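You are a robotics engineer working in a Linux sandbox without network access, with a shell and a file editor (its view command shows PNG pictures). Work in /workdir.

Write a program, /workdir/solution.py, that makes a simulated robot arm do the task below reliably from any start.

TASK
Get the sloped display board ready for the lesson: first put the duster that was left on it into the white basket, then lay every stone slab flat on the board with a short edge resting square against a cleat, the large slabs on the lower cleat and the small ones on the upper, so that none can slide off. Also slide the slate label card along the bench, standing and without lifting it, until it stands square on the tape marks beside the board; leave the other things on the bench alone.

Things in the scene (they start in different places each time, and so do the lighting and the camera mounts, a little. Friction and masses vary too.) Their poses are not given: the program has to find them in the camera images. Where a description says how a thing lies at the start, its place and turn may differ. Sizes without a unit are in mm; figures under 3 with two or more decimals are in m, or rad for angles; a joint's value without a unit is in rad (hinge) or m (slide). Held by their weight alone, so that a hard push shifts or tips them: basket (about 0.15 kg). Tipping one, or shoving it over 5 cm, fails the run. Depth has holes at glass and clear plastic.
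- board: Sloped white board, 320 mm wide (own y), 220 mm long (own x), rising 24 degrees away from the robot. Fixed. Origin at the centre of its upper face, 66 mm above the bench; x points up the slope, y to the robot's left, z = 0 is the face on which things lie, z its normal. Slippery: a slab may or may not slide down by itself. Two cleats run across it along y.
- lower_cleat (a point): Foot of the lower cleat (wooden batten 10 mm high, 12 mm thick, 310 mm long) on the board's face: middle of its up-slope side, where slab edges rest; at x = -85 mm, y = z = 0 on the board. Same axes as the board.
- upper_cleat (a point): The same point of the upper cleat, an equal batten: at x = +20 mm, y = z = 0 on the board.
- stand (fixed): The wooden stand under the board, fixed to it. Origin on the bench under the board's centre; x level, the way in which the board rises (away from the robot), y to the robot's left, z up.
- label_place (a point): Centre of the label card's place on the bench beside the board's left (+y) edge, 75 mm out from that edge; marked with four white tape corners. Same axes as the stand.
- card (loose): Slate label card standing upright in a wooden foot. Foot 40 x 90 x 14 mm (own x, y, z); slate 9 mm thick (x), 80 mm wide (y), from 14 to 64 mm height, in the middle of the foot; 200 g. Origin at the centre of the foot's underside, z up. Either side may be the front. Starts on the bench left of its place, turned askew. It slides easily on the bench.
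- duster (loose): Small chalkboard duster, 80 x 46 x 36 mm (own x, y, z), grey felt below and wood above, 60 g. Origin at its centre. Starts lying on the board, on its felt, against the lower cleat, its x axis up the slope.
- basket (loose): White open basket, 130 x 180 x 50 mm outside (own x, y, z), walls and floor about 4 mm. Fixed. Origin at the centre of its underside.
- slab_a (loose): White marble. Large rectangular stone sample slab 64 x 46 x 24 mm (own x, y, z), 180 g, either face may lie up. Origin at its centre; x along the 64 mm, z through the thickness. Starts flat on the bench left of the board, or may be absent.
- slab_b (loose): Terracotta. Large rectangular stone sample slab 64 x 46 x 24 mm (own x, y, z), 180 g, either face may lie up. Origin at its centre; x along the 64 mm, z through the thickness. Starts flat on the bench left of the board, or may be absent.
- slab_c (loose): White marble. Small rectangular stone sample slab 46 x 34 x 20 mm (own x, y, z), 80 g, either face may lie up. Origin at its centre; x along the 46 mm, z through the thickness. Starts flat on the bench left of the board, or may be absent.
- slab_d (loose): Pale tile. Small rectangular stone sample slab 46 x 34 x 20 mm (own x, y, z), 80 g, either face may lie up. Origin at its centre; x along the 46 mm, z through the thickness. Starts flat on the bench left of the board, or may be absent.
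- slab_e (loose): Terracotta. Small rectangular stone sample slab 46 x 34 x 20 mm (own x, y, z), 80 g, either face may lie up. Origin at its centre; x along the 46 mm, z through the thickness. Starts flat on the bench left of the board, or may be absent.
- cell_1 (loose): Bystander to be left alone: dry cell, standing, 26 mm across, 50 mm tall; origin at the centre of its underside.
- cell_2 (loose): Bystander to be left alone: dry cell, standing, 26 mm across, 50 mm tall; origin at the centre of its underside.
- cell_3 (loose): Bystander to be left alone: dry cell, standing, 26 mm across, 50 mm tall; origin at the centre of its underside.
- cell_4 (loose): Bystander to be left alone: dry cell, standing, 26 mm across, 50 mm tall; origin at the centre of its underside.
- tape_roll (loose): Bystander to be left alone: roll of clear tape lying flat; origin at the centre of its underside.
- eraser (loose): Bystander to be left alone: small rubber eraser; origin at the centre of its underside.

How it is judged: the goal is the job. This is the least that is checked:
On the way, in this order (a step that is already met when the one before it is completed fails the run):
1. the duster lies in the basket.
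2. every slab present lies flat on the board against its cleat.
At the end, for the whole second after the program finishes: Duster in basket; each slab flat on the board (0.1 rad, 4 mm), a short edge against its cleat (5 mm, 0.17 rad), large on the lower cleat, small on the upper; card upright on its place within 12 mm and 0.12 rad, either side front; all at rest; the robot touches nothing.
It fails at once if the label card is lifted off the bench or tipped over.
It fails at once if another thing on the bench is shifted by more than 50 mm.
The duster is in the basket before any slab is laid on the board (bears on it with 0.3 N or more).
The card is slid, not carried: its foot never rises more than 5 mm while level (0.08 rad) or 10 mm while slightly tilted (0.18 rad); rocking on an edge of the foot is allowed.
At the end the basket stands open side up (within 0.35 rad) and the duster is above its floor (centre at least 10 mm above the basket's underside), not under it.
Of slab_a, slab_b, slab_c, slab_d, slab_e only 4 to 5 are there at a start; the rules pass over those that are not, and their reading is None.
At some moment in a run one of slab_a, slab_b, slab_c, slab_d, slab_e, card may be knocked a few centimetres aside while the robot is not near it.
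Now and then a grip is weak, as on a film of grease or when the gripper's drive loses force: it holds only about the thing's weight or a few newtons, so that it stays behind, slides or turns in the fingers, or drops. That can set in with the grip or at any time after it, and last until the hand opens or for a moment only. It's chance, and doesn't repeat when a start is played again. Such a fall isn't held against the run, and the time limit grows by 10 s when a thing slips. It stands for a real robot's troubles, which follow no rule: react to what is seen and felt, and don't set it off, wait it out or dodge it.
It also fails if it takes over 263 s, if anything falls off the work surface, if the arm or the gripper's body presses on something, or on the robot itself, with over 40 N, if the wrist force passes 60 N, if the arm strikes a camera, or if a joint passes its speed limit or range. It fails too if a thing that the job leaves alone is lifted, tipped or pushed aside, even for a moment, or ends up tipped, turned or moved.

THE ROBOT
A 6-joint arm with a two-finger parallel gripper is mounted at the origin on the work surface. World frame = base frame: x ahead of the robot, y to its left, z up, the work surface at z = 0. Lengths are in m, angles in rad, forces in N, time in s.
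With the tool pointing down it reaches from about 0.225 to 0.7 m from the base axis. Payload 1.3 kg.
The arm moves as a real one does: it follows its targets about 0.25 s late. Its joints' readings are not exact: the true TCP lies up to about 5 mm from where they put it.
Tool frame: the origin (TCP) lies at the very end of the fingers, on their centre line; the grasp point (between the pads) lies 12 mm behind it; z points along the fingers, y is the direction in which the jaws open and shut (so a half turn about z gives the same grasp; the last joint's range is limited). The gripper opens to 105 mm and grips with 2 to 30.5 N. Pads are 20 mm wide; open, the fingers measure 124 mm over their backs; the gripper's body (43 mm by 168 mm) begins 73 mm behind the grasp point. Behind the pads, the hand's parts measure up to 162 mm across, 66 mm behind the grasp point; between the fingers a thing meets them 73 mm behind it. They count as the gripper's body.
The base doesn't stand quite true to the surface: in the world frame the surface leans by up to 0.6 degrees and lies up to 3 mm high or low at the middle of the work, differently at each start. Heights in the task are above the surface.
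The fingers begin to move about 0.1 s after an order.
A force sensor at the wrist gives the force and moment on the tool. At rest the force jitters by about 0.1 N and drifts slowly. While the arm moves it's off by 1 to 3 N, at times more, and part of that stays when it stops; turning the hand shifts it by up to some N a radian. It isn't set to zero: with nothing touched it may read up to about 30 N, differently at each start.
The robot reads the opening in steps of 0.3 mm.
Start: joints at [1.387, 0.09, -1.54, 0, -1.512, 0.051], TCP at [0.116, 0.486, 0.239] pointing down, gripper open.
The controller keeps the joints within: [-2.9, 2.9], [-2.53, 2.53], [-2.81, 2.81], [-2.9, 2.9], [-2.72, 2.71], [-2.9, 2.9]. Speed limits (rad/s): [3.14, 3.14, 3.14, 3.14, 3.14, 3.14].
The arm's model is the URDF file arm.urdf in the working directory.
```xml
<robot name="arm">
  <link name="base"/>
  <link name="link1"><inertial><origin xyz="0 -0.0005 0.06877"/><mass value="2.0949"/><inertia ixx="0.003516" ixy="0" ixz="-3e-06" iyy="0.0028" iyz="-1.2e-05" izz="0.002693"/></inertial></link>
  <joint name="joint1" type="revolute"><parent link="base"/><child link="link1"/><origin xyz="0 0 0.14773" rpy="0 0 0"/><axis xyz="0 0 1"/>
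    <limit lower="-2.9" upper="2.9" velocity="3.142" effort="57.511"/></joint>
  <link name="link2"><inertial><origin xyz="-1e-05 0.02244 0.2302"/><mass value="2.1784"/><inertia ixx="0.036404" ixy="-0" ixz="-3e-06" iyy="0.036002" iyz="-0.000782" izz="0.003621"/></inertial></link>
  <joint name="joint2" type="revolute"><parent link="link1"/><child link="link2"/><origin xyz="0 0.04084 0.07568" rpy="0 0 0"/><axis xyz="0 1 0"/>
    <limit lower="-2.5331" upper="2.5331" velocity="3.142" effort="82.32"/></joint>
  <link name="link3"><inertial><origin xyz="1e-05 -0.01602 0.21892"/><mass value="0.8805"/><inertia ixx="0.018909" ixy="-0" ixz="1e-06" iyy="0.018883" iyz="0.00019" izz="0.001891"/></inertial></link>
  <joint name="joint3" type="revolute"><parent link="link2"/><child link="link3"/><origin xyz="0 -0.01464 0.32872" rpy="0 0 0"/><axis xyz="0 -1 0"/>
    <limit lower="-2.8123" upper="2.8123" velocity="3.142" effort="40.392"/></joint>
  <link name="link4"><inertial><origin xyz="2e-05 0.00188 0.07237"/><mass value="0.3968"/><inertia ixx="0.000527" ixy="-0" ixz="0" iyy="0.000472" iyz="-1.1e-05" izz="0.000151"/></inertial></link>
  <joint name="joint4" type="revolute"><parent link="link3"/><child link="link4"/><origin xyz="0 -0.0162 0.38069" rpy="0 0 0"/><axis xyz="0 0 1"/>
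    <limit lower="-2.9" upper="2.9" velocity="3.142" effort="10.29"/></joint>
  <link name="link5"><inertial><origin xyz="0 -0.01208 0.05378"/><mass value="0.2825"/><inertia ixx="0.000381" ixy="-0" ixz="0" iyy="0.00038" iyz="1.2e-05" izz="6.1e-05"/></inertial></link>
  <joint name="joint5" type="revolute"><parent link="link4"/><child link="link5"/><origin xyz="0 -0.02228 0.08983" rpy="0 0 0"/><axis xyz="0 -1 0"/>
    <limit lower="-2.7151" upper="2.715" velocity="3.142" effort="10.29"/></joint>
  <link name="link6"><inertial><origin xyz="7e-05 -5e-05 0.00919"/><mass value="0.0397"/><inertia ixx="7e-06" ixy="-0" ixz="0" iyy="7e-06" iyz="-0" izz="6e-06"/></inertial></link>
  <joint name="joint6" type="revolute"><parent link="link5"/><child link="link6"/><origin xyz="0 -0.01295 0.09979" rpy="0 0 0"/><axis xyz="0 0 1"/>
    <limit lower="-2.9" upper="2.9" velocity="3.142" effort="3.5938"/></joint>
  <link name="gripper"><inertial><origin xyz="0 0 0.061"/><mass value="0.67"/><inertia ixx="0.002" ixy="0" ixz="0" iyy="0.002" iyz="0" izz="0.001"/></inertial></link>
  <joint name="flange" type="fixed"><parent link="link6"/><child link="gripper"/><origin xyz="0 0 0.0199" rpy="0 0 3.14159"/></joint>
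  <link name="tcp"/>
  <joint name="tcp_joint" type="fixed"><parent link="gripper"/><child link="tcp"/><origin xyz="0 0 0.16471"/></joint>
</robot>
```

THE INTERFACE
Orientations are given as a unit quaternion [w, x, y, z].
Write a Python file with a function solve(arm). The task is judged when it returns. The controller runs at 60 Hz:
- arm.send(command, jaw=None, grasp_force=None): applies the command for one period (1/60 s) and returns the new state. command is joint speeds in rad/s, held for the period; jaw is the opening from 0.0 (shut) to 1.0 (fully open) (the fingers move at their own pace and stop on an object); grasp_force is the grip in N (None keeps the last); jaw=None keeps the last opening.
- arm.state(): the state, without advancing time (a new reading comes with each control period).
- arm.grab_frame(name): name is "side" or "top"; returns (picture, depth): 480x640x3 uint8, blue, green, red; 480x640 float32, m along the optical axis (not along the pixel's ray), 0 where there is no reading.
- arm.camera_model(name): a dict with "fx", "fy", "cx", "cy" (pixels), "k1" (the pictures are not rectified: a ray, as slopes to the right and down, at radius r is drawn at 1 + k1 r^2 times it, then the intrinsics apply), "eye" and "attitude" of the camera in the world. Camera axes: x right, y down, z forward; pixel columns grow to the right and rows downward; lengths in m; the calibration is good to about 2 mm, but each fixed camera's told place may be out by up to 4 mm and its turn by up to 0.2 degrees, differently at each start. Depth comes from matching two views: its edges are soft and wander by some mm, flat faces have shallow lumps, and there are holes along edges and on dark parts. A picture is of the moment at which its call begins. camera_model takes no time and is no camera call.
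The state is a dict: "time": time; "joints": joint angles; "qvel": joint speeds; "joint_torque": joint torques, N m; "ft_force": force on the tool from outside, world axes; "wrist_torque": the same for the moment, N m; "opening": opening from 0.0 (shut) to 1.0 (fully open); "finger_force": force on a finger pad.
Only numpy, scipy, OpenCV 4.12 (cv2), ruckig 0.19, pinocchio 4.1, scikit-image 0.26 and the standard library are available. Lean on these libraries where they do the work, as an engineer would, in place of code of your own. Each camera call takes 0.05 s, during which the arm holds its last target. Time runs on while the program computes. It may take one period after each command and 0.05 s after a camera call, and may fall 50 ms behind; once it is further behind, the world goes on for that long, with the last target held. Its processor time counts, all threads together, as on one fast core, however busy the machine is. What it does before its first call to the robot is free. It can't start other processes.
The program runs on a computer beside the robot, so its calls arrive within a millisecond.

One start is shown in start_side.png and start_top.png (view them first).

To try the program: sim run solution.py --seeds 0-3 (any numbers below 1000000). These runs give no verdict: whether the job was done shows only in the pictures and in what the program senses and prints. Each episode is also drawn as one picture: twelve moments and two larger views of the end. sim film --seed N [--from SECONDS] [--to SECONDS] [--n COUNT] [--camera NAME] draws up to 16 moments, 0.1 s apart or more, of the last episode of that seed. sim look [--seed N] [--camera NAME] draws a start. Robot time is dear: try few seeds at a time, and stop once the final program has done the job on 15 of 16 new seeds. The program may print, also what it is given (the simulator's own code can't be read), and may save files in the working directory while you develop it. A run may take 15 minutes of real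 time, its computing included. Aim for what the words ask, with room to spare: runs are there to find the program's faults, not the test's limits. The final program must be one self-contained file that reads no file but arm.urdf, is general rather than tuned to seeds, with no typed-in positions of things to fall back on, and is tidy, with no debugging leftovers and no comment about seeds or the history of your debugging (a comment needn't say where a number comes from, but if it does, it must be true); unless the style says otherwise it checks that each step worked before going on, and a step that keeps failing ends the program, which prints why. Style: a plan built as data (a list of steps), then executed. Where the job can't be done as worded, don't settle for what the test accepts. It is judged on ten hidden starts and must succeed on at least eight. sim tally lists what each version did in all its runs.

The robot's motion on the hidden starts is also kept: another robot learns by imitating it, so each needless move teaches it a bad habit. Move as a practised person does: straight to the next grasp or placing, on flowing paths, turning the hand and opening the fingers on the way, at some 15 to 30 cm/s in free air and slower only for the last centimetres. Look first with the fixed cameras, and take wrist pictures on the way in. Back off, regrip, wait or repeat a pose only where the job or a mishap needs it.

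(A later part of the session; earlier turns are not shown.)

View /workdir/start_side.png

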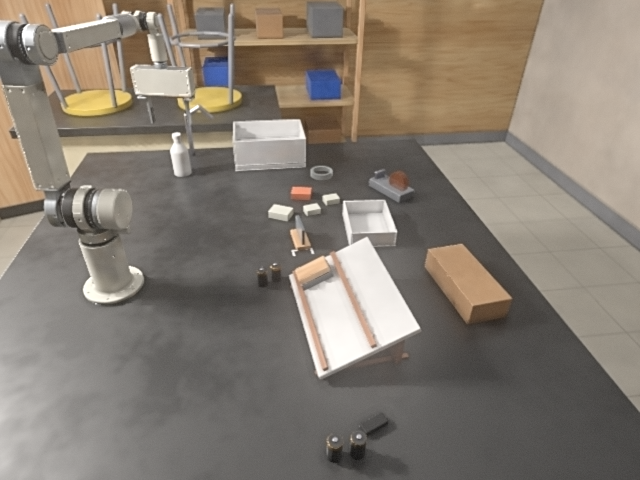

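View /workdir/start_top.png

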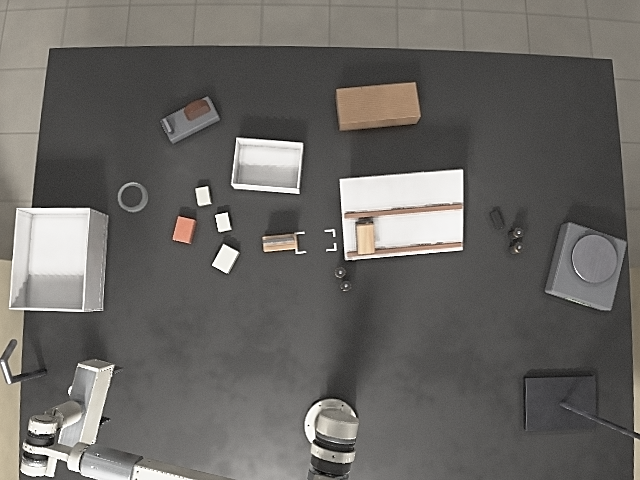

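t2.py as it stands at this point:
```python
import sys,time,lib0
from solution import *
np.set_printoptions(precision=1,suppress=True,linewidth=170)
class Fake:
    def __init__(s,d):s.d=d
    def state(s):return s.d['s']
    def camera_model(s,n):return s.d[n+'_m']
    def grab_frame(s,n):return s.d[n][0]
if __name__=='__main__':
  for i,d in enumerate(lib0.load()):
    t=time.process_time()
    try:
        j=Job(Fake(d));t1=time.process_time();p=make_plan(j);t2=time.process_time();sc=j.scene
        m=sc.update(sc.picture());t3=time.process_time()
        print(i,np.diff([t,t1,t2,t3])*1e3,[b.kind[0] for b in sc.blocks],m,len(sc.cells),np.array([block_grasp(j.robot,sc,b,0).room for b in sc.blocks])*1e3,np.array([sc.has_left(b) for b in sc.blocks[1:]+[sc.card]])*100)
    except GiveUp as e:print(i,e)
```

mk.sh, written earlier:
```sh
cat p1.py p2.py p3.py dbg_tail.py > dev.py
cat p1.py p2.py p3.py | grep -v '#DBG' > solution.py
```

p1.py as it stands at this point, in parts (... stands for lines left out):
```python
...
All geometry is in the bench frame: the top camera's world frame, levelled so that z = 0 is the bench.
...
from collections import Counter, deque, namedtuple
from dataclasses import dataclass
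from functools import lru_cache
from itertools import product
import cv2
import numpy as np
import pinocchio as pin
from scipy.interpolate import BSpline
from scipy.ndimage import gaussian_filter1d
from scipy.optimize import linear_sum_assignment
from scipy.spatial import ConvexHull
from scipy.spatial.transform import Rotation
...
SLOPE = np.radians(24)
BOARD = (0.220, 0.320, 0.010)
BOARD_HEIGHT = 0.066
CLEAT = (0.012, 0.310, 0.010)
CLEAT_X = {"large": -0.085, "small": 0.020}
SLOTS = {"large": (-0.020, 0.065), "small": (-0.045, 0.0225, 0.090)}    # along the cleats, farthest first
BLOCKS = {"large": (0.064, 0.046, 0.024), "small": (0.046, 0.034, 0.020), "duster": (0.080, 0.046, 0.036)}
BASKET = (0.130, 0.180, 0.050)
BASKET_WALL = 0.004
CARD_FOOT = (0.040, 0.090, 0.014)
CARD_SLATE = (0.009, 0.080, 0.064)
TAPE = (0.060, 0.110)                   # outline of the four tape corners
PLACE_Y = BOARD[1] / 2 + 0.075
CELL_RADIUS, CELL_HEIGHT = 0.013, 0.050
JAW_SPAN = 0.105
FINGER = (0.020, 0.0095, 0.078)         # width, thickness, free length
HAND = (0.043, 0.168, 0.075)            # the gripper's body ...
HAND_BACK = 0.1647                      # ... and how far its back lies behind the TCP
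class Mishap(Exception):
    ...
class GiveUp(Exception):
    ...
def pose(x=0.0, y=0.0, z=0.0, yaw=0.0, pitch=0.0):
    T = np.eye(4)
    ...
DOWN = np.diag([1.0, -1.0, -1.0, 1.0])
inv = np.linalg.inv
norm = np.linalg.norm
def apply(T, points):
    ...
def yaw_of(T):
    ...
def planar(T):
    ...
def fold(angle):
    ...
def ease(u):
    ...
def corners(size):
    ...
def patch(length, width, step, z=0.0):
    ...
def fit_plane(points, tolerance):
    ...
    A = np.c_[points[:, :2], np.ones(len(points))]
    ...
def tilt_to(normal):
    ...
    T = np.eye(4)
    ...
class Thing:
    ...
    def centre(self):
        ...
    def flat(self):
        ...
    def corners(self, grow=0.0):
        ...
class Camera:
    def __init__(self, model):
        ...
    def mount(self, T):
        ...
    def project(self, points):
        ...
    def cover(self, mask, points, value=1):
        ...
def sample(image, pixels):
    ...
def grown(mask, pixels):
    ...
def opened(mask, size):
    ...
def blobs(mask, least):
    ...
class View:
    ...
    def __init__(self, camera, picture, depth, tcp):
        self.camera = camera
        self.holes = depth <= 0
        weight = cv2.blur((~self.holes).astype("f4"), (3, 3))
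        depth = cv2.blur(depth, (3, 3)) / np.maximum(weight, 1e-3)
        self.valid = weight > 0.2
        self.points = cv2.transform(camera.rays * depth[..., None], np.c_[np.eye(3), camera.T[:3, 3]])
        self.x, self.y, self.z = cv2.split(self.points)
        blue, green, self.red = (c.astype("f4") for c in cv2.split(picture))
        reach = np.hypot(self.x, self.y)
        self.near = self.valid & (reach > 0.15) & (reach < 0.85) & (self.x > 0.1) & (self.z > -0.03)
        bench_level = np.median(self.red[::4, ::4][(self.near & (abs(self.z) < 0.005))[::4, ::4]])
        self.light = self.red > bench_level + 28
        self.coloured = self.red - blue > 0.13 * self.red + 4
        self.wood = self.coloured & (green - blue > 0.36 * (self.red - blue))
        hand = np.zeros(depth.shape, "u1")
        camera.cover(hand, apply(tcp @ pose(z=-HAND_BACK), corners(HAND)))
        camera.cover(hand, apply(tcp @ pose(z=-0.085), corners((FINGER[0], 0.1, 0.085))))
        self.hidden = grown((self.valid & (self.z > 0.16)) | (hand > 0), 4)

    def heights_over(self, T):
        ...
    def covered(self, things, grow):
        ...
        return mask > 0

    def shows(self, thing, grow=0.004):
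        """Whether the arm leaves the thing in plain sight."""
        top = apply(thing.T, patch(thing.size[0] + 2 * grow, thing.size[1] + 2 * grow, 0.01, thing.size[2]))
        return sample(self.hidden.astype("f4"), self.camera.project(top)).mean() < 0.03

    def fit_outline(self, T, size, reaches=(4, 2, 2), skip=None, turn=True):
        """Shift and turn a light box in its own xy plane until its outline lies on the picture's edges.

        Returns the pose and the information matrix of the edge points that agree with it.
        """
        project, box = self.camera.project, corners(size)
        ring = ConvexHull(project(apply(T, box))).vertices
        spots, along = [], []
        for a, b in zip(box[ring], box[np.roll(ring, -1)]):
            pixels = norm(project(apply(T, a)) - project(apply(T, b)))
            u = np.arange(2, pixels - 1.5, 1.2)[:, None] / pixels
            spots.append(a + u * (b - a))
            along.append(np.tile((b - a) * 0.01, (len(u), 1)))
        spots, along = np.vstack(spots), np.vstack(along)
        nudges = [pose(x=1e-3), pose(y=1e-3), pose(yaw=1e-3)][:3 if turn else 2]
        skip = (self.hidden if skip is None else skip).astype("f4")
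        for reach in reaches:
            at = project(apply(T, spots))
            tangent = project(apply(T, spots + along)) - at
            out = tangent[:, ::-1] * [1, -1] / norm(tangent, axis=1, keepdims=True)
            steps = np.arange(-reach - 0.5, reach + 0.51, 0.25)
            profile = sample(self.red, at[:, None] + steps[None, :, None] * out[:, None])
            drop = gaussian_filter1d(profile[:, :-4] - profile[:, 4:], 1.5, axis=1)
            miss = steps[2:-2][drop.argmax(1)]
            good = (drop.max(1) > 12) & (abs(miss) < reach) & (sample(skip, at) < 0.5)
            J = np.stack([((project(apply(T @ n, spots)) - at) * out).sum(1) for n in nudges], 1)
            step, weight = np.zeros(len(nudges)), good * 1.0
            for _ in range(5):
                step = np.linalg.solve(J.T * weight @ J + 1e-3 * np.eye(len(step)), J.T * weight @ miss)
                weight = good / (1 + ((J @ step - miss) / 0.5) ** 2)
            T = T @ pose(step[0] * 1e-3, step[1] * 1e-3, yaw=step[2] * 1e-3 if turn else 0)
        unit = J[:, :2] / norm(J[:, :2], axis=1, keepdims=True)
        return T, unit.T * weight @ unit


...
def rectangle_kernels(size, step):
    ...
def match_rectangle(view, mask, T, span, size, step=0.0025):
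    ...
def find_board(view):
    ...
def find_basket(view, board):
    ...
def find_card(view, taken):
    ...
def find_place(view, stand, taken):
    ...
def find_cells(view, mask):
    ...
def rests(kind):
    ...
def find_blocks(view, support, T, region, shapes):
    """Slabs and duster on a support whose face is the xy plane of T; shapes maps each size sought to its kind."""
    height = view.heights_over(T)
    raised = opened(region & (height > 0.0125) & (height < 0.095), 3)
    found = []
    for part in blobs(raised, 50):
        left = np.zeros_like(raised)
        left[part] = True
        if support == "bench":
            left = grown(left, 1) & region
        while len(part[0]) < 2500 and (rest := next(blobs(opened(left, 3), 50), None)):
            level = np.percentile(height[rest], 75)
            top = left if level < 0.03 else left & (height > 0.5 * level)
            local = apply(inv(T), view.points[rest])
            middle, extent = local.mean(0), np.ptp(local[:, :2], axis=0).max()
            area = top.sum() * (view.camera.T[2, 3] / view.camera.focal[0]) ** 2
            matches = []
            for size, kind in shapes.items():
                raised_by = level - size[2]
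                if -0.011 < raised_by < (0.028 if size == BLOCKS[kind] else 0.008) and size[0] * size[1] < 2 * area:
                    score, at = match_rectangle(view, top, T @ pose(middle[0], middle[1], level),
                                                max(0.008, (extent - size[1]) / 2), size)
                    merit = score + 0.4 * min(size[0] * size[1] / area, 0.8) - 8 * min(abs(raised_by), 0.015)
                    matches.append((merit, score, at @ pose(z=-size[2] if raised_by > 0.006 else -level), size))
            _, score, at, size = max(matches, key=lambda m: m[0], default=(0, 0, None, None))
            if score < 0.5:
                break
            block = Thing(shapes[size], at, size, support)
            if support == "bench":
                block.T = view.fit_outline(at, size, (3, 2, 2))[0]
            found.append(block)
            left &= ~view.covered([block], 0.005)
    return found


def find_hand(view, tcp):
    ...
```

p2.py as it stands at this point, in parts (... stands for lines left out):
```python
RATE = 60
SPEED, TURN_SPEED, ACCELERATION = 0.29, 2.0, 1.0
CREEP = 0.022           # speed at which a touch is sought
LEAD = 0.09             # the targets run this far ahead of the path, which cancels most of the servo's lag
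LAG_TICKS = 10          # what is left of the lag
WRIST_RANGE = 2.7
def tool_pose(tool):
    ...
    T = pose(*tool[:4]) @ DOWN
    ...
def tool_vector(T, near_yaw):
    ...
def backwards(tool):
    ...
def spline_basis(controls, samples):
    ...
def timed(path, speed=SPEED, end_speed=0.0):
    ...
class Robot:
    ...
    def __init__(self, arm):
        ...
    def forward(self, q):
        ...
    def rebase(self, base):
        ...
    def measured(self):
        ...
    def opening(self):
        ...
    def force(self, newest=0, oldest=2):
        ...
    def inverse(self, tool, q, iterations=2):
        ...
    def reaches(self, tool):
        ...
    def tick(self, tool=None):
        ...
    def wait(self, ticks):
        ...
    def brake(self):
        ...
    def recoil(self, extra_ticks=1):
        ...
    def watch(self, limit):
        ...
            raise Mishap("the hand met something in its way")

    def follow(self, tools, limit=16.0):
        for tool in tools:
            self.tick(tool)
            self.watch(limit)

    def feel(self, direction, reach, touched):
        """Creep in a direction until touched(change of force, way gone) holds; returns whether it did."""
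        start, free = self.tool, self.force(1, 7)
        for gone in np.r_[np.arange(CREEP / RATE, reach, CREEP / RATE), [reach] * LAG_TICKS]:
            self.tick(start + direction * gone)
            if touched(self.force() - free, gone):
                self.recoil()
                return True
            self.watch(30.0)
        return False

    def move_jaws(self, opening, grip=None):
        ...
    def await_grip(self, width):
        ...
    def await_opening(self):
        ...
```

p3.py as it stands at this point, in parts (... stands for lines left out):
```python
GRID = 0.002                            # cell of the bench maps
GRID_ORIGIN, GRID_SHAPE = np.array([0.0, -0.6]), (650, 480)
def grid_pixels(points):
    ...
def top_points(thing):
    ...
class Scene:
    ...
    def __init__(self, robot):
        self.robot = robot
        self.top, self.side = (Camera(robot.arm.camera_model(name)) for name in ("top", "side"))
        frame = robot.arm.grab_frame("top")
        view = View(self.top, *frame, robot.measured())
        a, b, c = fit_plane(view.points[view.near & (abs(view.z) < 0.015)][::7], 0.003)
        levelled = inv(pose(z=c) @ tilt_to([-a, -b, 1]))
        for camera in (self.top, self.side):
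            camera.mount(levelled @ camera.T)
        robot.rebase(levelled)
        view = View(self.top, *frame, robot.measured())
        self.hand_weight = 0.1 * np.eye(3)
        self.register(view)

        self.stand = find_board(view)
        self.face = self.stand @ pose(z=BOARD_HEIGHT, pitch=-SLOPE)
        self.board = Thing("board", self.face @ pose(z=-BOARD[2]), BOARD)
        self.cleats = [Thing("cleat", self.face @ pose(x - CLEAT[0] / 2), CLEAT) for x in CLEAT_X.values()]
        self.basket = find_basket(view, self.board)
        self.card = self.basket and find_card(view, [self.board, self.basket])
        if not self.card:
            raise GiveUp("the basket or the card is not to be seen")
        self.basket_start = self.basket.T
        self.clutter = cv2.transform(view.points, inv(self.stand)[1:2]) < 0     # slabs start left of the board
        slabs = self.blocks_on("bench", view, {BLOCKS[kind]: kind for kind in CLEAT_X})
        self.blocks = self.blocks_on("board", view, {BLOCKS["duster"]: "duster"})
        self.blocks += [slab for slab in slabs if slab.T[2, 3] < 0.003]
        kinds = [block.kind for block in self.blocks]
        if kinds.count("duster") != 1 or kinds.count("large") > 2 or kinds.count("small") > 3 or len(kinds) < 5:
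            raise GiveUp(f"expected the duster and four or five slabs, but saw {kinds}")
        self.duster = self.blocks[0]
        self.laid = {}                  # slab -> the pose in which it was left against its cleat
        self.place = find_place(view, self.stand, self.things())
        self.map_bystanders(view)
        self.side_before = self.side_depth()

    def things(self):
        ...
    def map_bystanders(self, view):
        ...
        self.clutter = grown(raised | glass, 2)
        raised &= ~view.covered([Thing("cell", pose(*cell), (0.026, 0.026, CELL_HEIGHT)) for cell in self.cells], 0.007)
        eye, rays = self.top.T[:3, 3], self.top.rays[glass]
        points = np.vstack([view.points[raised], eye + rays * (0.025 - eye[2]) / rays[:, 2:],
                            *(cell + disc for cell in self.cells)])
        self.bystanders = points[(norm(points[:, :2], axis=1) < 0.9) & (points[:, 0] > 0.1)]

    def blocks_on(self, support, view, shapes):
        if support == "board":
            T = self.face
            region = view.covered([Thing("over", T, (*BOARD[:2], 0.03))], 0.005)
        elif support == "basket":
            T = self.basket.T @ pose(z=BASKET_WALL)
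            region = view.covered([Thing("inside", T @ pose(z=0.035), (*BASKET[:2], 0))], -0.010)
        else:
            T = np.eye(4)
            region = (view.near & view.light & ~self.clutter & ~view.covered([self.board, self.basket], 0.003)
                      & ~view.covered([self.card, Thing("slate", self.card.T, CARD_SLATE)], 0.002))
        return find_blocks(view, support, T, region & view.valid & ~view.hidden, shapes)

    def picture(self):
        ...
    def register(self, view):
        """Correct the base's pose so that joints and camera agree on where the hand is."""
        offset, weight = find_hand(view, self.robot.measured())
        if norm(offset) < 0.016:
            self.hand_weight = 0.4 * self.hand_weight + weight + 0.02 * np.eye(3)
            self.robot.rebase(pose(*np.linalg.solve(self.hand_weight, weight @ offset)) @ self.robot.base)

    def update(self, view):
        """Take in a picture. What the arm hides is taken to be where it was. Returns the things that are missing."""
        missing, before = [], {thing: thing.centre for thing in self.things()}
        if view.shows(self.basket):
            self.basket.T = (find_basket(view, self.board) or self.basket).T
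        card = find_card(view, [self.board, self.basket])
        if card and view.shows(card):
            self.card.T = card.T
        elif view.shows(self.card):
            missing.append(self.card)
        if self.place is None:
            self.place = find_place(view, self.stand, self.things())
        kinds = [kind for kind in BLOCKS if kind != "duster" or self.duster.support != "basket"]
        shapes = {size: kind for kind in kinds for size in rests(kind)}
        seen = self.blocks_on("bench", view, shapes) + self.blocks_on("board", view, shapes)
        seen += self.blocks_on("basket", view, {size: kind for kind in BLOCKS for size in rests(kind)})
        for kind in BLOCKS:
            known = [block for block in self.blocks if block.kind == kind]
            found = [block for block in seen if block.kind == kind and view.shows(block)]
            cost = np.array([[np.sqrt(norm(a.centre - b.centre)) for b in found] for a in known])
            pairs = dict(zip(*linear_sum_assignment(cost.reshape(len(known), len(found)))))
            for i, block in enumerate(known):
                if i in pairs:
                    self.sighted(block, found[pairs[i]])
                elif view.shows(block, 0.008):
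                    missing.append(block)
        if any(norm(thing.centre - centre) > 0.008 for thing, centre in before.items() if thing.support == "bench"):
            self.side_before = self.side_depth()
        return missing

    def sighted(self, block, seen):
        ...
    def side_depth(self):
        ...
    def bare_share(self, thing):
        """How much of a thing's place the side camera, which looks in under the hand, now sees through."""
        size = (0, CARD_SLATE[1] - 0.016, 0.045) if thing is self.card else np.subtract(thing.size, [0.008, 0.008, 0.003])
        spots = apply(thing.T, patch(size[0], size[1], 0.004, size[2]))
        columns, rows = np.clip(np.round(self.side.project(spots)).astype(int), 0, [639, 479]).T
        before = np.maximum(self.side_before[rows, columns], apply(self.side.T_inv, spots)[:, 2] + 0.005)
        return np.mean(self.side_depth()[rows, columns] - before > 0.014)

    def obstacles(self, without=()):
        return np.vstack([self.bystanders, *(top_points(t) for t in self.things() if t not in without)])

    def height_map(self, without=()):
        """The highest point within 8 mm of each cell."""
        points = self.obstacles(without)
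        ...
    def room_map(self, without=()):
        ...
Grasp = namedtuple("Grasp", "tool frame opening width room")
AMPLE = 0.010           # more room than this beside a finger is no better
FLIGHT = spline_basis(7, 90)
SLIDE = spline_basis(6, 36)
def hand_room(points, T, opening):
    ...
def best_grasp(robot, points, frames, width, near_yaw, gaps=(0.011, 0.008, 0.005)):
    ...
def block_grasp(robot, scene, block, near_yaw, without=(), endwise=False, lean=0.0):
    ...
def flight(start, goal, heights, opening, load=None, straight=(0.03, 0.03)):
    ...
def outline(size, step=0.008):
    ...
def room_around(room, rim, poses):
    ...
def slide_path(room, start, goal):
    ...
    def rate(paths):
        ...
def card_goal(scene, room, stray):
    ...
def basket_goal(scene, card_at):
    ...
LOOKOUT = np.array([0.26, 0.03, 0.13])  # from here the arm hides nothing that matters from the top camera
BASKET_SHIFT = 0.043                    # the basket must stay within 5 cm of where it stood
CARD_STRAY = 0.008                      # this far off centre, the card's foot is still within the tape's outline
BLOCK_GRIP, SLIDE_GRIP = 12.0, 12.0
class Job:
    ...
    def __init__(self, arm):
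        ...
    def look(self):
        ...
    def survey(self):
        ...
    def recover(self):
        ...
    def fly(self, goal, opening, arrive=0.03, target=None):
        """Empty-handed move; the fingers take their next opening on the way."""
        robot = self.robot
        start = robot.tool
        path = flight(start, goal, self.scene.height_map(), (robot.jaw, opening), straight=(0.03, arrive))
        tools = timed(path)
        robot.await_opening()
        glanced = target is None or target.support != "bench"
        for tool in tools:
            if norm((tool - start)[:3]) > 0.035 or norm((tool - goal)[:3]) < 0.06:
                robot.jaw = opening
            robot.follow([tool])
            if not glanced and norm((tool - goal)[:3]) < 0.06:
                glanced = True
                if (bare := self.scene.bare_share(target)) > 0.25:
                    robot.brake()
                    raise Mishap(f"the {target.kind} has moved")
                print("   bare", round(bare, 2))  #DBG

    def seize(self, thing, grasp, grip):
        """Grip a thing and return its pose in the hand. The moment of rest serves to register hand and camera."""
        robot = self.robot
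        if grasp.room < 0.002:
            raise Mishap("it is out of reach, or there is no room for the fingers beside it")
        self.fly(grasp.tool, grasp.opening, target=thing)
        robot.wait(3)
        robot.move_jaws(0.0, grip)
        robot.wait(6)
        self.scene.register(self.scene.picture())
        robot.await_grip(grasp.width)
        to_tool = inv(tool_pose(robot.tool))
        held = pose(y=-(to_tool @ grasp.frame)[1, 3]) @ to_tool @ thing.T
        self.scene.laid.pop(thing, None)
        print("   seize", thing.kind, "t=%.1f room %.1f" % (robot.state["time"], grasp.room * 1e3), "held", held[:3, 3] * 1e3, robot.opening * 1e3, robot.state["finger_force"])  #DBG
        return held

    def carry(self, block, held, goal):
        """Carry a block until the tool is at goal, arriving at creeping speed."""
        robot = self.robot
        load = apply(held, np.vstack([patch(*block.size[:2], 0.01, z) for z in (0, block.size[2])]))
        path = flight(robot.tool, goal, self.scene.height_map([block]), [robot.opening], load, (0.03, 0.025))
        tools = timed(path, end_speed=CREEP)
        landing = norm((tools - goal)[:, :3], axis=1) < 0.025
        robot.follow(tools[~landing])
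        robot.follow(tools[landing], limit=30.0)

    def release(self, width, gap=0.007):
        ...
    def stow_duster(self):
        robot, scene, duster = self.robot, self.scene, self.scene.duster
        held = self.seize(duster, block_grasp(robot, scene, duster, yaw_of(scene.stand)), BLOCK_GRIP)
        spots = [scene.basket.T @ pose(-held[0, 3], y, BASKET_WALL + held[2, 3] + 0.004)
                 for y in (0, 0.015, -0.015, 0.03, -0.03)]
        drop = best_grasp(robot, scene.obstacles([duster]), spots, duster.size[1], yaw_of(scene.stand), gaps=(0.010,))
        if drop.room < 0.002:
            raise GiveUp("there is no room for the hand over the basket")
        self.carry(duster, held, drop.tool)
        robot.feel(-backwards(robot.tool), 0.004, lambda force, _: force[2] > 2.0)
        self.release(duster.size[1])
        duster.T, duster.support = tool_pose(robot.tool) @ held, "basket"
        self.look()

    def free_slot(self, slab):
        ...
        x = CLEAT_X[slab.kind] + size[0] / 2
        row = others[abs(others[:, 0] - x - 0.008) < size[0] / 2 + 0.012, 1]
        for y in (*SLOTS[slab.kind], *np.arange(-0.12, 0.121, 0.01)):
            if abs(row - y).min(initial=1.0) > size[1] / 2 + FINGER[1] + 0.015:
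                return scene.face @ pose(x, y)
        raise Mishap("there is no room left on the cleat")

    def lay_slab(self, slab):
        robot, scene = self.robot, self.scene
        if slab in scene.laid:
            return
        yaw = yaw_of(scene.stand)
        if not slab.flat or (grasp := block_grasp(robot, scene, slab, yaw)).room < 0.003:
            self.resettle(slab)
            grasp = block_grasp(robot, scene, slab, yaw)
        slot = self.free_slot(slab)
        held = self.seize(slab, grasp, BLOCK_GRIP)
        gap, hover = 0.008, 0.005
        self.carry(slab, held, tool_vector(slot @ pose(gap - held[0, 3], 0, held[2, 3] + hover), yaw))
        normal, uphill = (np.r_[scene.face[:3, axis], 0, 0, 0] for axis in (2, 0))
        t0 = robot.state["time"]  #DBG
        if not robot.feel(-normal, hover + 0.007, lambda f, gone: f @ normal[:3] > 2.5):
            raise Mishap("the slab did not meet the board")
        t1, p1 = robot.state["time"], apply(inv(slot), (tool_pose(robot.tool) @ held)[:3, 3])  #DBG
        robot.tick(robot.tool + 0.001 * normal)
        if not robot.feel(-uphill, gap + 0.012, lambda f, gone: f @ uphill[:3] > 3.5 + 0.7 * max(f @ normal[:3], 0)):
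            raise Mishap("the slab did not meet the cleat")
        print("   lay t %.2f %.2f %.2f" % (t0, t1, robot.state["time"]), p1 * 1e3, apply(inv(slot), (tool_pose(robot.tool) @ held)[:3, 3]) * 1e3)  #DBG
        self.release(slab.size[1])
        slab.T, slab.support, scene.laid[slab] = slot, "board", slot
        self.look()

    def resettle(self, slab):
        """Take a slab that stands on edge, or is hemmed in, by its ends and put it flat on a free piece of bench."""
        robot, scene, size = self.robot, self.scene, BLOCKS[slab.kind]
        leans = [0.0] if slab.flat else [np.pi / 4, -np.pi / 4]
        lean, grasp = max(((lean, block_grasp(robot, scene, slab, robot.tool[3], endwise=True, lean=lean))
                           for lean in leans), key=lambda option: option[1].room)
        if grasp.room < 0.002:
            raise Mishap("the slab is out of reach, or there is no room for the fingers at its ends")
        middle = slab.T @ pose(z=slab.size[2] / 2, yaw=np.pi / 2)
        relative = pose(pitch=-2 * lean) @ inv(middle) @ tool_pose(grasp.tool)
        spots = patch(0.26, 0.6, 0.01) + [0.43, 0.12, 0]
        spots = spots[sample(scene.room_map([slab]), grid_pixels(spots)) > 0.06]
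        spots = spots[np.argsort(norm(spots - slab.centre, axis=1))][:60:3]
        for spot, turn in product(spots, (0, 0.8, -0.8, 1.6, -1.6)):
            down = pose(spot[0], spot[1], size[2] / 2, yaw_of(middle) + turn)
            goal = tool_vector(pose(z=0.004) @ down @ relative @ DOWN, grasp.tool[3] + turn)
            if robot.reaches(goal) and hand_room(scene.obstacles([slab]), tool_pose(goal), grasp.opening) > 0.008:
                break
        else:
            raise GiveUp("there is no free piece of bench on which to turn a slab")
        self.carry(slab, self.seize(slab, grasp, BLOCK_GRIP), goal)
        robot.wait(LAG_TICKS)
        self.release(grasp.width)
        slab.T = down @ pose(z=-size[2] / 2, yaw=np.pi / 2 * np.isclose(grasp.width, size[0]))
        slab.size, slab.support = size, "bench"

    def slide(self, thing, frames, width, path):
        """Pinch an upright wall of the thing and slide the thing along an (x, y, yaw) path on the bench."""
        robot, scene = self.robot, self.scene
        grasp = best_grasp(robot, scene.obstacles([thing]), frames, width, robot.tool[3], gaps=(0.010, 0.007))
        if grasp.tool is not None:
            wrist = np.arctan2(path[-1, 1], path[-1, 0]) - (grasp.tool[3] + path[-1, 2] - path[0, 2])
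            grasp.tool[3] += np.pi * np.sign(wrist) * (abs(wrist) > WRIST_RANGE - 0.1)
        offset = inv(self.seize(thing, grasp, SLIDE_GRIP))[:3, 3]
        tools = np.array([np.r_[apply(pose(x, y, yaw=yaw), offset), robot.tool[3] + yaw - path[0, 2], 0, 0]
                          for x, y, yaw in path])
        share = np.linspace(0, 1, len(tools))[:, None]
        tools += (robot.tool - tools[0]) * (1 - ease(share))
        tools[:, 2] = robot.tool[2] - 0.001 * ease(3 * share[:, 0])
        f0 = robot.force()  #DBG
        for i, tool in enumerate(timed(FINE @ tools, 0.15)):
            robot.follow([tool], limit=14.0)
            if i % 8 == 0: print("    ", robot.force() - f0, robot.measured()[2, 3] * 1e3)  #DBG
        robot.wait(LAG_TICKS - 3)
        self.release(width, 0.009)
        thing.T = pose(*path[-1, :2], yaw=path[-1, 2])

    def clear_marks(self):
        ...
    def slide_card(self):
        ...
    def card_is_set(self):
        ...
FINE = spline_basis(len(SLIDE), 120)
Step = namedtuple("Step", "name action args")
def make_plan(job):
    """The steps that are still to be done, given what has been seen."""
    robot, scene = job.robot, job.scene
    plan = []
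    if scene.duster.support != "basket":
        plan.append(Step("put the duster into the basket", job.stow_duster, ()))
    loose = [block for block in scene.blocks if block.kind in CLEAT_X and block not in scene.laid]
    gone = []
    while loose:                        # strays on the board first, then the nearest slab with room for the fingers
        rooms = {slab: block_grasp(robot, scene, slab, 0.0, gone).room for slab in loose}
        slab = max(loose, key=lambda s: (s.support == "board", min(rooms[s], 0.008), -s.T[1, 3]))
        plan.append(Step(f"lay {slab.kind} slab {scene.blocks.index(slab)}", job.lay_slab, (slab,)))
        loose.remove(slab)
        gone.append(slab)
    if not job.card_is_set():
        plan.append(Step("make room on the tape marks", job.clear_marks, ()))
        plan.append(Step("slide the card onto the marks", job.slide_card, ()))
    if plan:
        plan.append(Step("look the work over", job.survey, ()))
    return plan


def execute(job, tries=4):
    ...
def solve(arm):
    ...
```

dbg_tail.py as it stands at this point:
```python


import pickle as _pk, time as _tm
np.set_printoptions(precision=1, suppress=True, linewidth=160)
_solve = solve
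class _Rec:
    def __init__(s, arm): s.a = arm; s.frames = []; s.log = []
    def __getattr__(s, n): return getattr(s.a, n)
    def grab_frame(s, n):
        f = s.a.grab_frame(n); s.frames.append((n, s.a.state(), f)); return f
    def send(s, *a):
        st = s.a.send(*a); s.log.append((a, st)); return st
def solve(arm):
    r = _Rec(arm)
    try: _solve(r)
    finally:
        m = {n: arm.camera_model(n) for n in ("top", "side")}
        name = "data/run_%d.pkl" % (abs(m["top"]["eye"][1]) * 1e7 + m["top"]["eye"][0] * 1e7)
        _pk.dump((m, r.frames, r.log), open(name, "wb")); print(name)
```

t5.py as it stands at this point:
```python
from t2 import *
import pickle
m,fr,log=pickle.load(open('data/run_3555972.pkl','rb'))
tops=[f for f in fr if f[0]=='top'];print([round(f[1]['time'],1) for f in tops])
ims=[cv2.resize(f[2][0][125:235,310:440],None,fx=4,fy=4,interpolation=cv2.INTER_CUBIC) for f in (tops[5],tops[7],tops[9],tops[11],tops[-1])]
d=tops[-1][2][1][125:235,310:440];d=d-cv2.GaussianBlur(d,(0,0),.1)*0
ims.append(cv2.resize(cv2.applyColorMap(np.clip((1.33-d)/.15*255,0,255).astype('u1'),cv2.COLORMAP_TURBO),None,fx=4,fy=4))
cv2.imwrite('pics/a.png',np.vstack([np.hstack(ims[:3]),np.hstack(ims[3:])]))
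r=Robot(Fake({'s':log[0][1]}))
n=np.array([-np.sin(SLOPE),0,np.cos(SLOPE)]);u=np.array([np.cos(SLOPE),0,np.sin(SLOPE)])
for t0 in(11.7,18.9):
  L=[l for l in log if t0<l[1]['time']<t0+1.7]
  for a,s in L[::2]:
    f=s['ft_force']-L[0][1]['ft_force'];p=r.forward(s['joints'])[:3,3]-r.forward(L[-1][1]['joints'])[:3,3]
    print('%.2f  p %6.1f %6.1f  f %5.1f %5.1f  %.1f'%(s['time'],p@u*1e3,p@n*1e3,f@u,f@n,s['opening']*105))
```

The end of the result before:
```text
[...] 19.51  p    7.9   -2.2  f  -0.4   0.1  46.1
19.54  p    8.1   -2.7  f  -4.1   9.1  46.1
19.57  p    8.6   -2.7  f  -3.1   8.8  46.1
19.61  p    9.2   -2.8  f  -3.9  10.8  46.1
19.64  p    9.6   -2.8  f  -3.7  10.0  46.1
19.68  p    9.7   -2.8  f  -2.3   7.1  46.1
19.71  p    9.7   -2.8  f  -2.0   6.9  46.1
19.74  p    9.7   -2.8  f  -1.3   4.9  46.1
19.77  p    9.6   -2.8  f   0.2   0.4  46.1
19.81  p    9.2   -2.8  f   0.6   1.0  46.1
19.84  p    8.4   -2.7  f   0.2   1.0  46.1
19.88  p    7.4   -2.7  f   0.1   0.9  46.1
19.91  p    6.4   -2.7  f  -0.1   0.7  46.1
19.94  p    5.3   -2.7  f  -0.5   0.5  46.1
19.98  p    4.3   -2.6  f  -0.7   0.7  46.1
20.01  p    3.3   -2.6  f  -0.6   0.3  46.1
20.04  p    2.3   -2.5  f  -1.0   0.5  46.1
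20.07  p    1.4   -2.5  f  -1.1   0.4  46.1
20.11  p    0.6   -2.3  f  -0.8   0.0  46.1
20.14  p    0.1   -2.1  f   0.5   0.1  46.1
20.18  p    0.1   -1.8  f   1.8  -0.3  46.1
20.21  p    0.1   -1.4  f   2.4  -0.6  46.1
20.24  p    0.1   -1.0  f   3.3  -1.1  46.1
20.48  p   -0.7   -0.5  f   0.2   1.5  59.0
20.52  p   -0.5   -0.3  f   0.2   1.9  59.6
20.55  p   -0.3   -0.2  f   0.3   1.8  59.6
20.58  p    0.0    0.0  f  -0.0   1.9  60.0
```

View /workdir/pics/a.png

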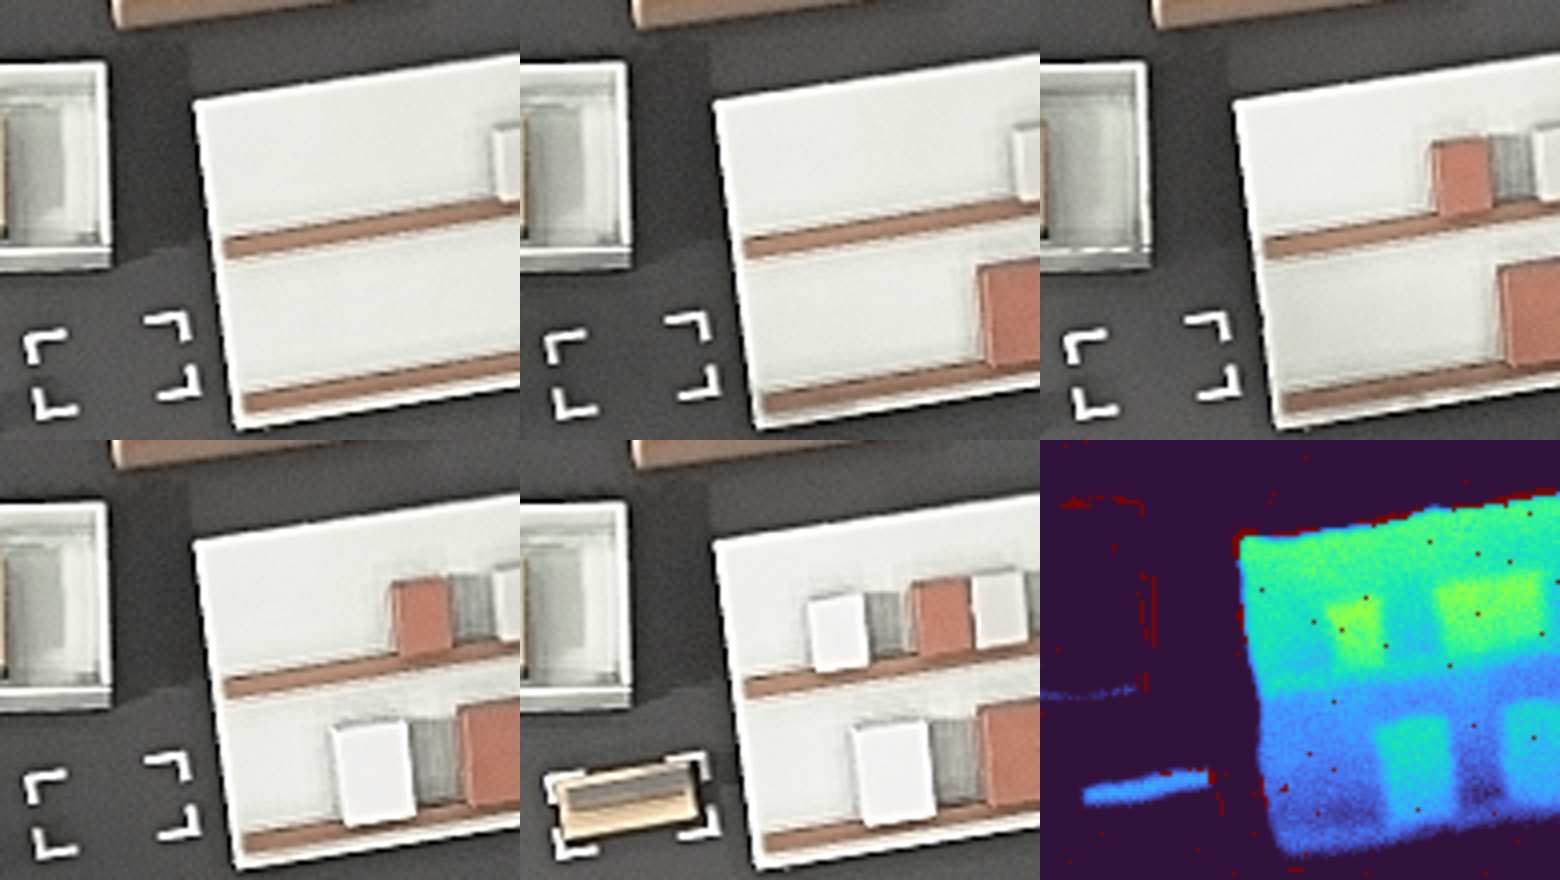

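```bash
cd /workdir; cat > ed.py <<'E'
class F:
    def __init__(s,p):s.p=p;s.s=open(p).read()
    def rep(s,a,b):
        assert a in s.s,a
        s.s=s.s.replace(a,b)
    def between(s,a,b,new):
        i=s.s.index(a);j=s.s.index(b,i);s.s=s.s[:i]+new+s.s[j:]
    def save(s):open(s.p,'w').write(s.s)
E
python3 - <<'E'
from ed import F
f=F('p1.py')
f.rep("        blue, green, self.red = (c.astype(\"f4\") for c in cv2.split(picture))\n","        self.colours = blue, green, self.red = [c.astype(\"f4\") for c in cv2.split(picture)]\n")
f.rep('''    def fit_outline(''','''    def still_shows(self, block):
        """Whether the top of a block is still where it was."""
        top = block.T @ pose(z=block.size[2])
        pixels = self.camera.project(apply(top, patch(block.size[0] - 0.01, block.size[1] - 0.01, 0.004)))
        heights = apply(inv(top), np.stack([sample(c, pixels) for c in (self.x, self.y, self.z)], 1))[:, 2]
        return np.mean(abs(heights) < 0.0105) > 0.85 and abs(np.median(heights)) < 0.006

    def refine(self, block):
        """A block's pose from colour edges: its outline on the dark bench, elsewhere the edges of its top."""
        if block.support == "bench":
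            return self.fit_outline(block.T, block.size, (3, 2, 2))[0]
        top = self.fit_outline(block.T @ pose(z=block.size[2]), (*block.size[:2], 0), (3, 2, 1.5), light=False)[0]
        return top @ pose(z=-block.size[2])

    def fit_outline(''')
f.rep("skip=None, turn=True):","skip=None, turn=True, light=True):")
f.rep("Shift and turn a light box in its own xy plane until its outline lies on the picture's edges.\n\n        Returns","Shift and turn a box in its own xy plane until its outline lies on the picture's edges.\n\n        light: the box is lighter than its surroundings; otherwise any change of colour is an edge.\n        Returns")
f.between("            profile = sample(self.red","            miss =",'''            across = at[:, None] + steps[None, :, None] * out[:, None]
            profile = np.array([sample(colour, across) for colour in self.colours[2 * light:]])
            drop = gaussian_filter1d(profile[..., :-4] - profile[..., 4:], 1.5, axis=2)
            drop = drop[0] if light else abs(drop).max(0)
''')
f.rep('''            if support == "bench":
                block.T = view.fit_outline(at, size, (3, 2, 2))[0]
''','''            block.T = view.refine(block)
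''')
f.save()
f=F('p2.py')
f.rep('''    def feel(self, direction, reach, touched):
        """Creep in a direction until touched(change of force, way gone) holds; returns whether it did."""
        start, free = self.tool, self.force(1, 7)''','''    def feel(self, direction, reach, touched):
        """Creep in a direction until touched(wrist force) holds; returns whether it did."""
        start = self.tool''')
f.rep("touched(self.force() - free, gone)","touched(self.force())")
f.save()
f=F('p3.py')
f.between("    def update(","    def obstacles",'''    def update(self, view, held=None):
        """Take in a picture and return the things that are missing. What the arm hides is taken to have stayed."""
        missing, before = [], {thing: thing.centre for thing in self.things() if thing.support == "bench"}
        if view.shows(self.basket):
            self.basket.T = view.fit_outline(self.basket.T, BASKET)[0]
        if self.card is not held:
            card = find_card(view, [self.board, self.basket])
            if card and view.shows(card):
                self.card.T = card.T
            elif view.shows(self.card):
                missing.append(self.card)
        if self.place is None:
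            self.place = find_place(view, self.stand, self.things())

        visible = [block for block in self.blocks if block is not held and view.shows(block, 0.008)]
        moved = [block for block in visible if not view.still_shows(block)]
        for block in visible:
            if block not in moved:
                block.T = view.refine(block)
        shapes = {size: block.kind for block in moved for size in rests(block.kind)}
        stayed = [block for block in self.blocks if block not in moved]
        found = [block for support in ("bench", "board", "basket") if moved
                 for block in self.blocks_on(support, view, shapes, stayed) if view.shows(block)]
        cost = [[norm(a.centre - b.centre) + 10 * (a.kind != b.kind) for b in found] for a in moved]
        pairs = dict(zip(*linear_sum_assignment(np.reshape(cost, (len(moved), len(found))))))
        for i, block in enumerate(moved):
            if i in pairs and (seen := found[pairs[i]]).kind == block.kind:
                block.T, block.size, block.support = seen.T, seen.size, seen.support
            else:
                missing.append(block)
        for block in visible:
            if block.support == "board" and block.kind in CLEAT_X: print("   on board", block.kind, block in moved, self.seat_error(block) * 1e3)  #DBG
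            if block in moved or not self.is_laid(block):
                self.felt.discard(block)
        if any(norm(thing.centre - centre) > 0.008 for thing, centre in before.items()):
            self.side_before = self.side_picture()
        return missing

    def seat_error(self, slab):
        """Gap to the slab's cleat, height over the board, and turn from square."""
        local = inv(self.face) @ slab.T
        return np.array([local[0, 3] - slab.size[0] / 2 - CLEAT_X[slab.kind], local[2, 3], fold(yaw_of(local))])

    def is_laid(self, slab):
        """The camera has the last word, but is given more leeway if the hand felt the slab meet its cleat."""
        limits = (0.006, 0.003, 0.15) if slab in self.felt else (0.003, 0.003, 0.08)
        return slab.support == "board" and slab.flat and bool(np.all(abs(self.seat_error(slab)) < limits))

    def side_picture(self):
        picture, depth = self.robot.arm.grab_frame("side")
        return picture[..., 2], cv2.medianBlur(depth, 3)

    def bare_share(self, thing):
        """The share of a thing's top that has turned into bench for the side camera, which sees in under the hand."""
        spots = apply(thing.T, patch(thing.size[0] - 0.006, thing.size[1] - 0.006, 0.004, thing.size[2] - 0.004))
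        columns, rows = np.clip(np.round(self.side.project(spots)).astype(int), 0, [639, 479]).T
        (red, depth), (old_red, old_depth) = ([image[rows, columns] for image in images]
                                              for images in (self.side_picture(), self.side_before))
        was_seen = old_depth > apply(self.side.T_inv, spots)[:, 2] - 0.035
        return np.mean(was_seen & (red < 0.7 * old_red) & (depth > old_depth + 0.006))

''')
f.rep("self.side_before = self.side_depth()","self.side_before = self.side_picture()")
f.rep("        self.laid = {}                  # slab -> the pose in which it was left against its cleat\n","        self.felt = set()               # slabs that were felt to meet their cleat and have not moved since\n")
f.rep("def blocks_on(self, support, view, shapes):","def blocks_on(self, support, view, shapes, known=()):")
f.rep("region & view.valid & ~view.hidden, shapes","region & view.valid & ~view.hidden & ~view.covered(known, 0.002), shapes")
f.rep("        self.scene.register(self.scene.picture())\n","        self.scene.register(view := self.scene.picture())\n        self.scene.update(view, held=thing)\n")
f.rep("self.scene.laid.pop(thing, None)","self.scene.felt.discard(thing)")
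f.rep("self.scene.bare_share(target)) > 0.25","self.scene.bare_share(target)) > 0.15")
f.rep('target.support != "bench"','target.support != "bench" or target is self.scene.basket')
f.rep('''        robot.follow(tools[landing], limit=30.0)
''','''        robot.follow(tools[landing], limit=30.0)
        return robot.force(2, 20)
''')
f.rep('arriving at creeping speed."""','arriving at creeping speed. Returns the force in free air."""')
f.rep("        self.carry(duster, held, drop.tool)\n","        free = self.carry(duster, held, drop.tool)\n")
f.rep("lambda force, _: force[2] > 2.0","lambda force: (force - free)[2] > 2.5")
f.between("    def lay_slab","    def resettle",'''    def lay_slab(self, slab):
        """Set the slab on the board a little above its cleat, then slide it down until the cleat is felt."""
        robot, scene = self.robot, self.scene
        yaw, gap, hover = yaw_of(scene.stand), 0.007, 0.005
        if not slab.flat or (grasp := block_grasp(robot, scene, slab, yaw)).room < 0.003:
            self.resettle(slab)
            grasp = block_grasp(robot, scene, slab, yaw)
        held = self.seize(slab, grasp, BLOCK_GRIP)
        slot = self.free_slot(slab)
        free = self.carry(slab, held, tool_vector(slot @ pose(gap - held[0, 3], 0, held[2, 3] + hover), yaw))
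        uphill, normal = scene.face[:3, 0], scene.face[:3, 2]

        def on_board(force):
            return (force - free) @ normal > 3.0

        def at_cleat(force):
            return (force - free) @ uphill > 2.5 + 0.5 * max((force - free) @ normal, 0)

        t0 = robot.state["time"]  #DBG
        ok = robot.feel(np.r_[-normal, 0, 0, 0], hover + 0.006, on_board)
        t1, p1 = robot.state["time"], apply(inv(slot), (tool_pose(robot.tool) @ held)[:3, 3])  #DBG
        if robot.feel(np.r_[-uphill, 0, 0, 0], gap + 0.012, at_cleat):
            scene.felt.add(slab)
        print("   lay", ok, slab in scene.felt, "t %.2f %.2f %.2f" % (t0, t1, robot.state["time"]), p1 * 1e3, apply(inv(slot), (tool_pose(robot.tool) @ held)[:3, 3]) * 1e3)  #DBG
        self.release(slab.size[1])
        slab.T, slab.support = slot, "board"
        self.look()

''')
f.rep("block not in scene.laid]","not scene.is_laid(block)]")
f.between("        share = np.linspace(0, 1, len(tools))","        robot.wait(LAG_TICKS - 3)",'''        tools += (robot.tool - tools[0]) * (1 - ease(np.linspace(0, 1, len(tools))))[:, None]
        free, level, sink = robot.force(0, 4), robot.tool[2], 0.0
        for i, tool in enumerate(timed(FINE @ tools, 0.15)):
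            # Bear down lightly all the way, so that the thing stays on the bench.
            sink = np.clip(sink + 3e-4 / RATE * (2.5 - (robot.force(0, 4) - free)[2]), -0.001, 0.003)
            tool[2] = level - sink
            robot.follow([tool], limit=14.0)
            if i % 16 == 15: print("    ", robot.force() - free, "%.1f %.1f" % (robot.measured()[2, 3] * 1e3, sink * 1e3))  #DBG
''')
f.save()
f=F('dbg_tail.py')
f.rep("_pk.dump((m, r.frames, r.log),","fr = [(n, s, cv2.imencode('.png', f[0])[1], cv2.imencode('.png', np.round(f[1] * 5000).clip(0, 65535).astype('u2'))[1]) for n, s, f in r.frames[-50:]]\n        _pk.dump((m, fr, r.log),")
f.save()
E
sh mk.sh; cat > t6.py <<'E'
from t2 import *
import pickle
m,fr,log=pickle.load(open('data/run_3555972.pkl','rb'))
class A:
    def state(s):return s.f[1]
    def camera_model(s,n):return m[n]
    def grab_frame(s,n):return s.f[2] if n=='top' else fr[1][2]
a=A();a.f=fr[0];j=Job(a);sc=j.scene
tops=[f for f in fr if f[0]=='top']
for k in (5,7,9,11,14,15,16,17):
    a.f=tops[k];j.robot.state=a.f[1];v=sc.picture()
    for b in sc.blocks_on('board',v,{BLOCKS[k]:k for k in CLEAT_X}):print(k,b.kind,sc.seat_error(b)*1e3,(inv(sc.face)@b.T)[1,3]*1e3)
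for b,y in zip([sc.blocks[i] for i in(5,2,4,1,3)],(-.045,-.02,.0225,.065,.09)):b.T=sc.face@pose(CLEAT_X[b.kind]+b.size[0]/2,y);b.support='board'
sc.duster.T=sc.basket.T@pose(z=.004);sc.duster.support='basket'
for i in range(2):
  t=time.process_time();print(sc.update(sc.picture()),time.process_time()-t,[(sc.seat_error(b)*1e3,sc.is_laid(b)) for b in sc.blocks[1:]])
E
export OMP_NUM_THREADS=1 OPENBLAS_NUM_THREADS=1; python3 t6.py
```

```text
5 small [ 0.2 -0.  94.8] -43.02908137330641
7 large [ 5.6  0.  14.8] -14.851383774681759
7 small [ 0.1 -0.  97.4] -42.969081571185065
9 large [ -7.4   0.  -26.3] -20.177102916149103
9 small [ 2.6 -0.   2.4] 25.063723940422445
9 small [ 0.2  0.  -2.9] -42.35183096892653
11 large [ 0.5  0.  -4.2] 66.1172325080823
11 large [-7.5  0.  -5.3] -18.801776426347118
11 small [2.8 0.  2.2] 24.96131184580713
11 small [  0.1  -0.  102.4] -42.82443784842388
14 large [  97.8    0.  1533.4] 2.533026305113928
14 large [ 0.6 -0.  -7.5] 66.11133877880022
14 large [ 5.4 -0.  -9.6] -20.05594378274417
14 small [ 0.3 -0.   0.3] 91.6488267916298
15 large [  97.8   -0.  1536. ] 2.5510772940535165
15 large [ 0.6 -0.  -9.6] 66.07546580946652
15 large [  5.3  -0.  -84.8] -19.855192249609686
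15 small [ 0.3 -0.  -1.1] 91.65168706934907
16 large [  97.8   -0.  1533. ] 2.612720789838263
16 large [ 0.6  0.  -8.5] 66.10394817657472
16 large [ 5.5  0.  -1.3] -19.731342817410958
16 small [ 0.3  0.  -1.2] 91.74660951016139
17 large [   96.2    -0.  -1496.7] 2.5031986820782115
17 large [ 0.6  0.  -9. ] 66.07957494660246
17 large [-7.6  0.  -8.1] -17.53195023299631
17 small [ 0.5 -0.  79.1] 91.49309085141097
[] 0.04903379799999996 [(array([  0.6,   0. , -10.5]), True), (array([  5.6,  -0. , -27.4]), False), (array([ 0.3,  0. , -1.5]), True), (array([ 2.7,  0. , -9.3]), True), (array([0.1, 0. , 3. ]), True)]
[] 0.03336444599999999 [(array([  0.6,  -0. , -10.5]), True), (array([  4.6,   0. , -45.6]), False), (array([ 0.4, -0. , -1.8]), True), (array([  2.6,  -0. , -17.1]), True), (array([0.2, 0. , 3.6]), True)]
```

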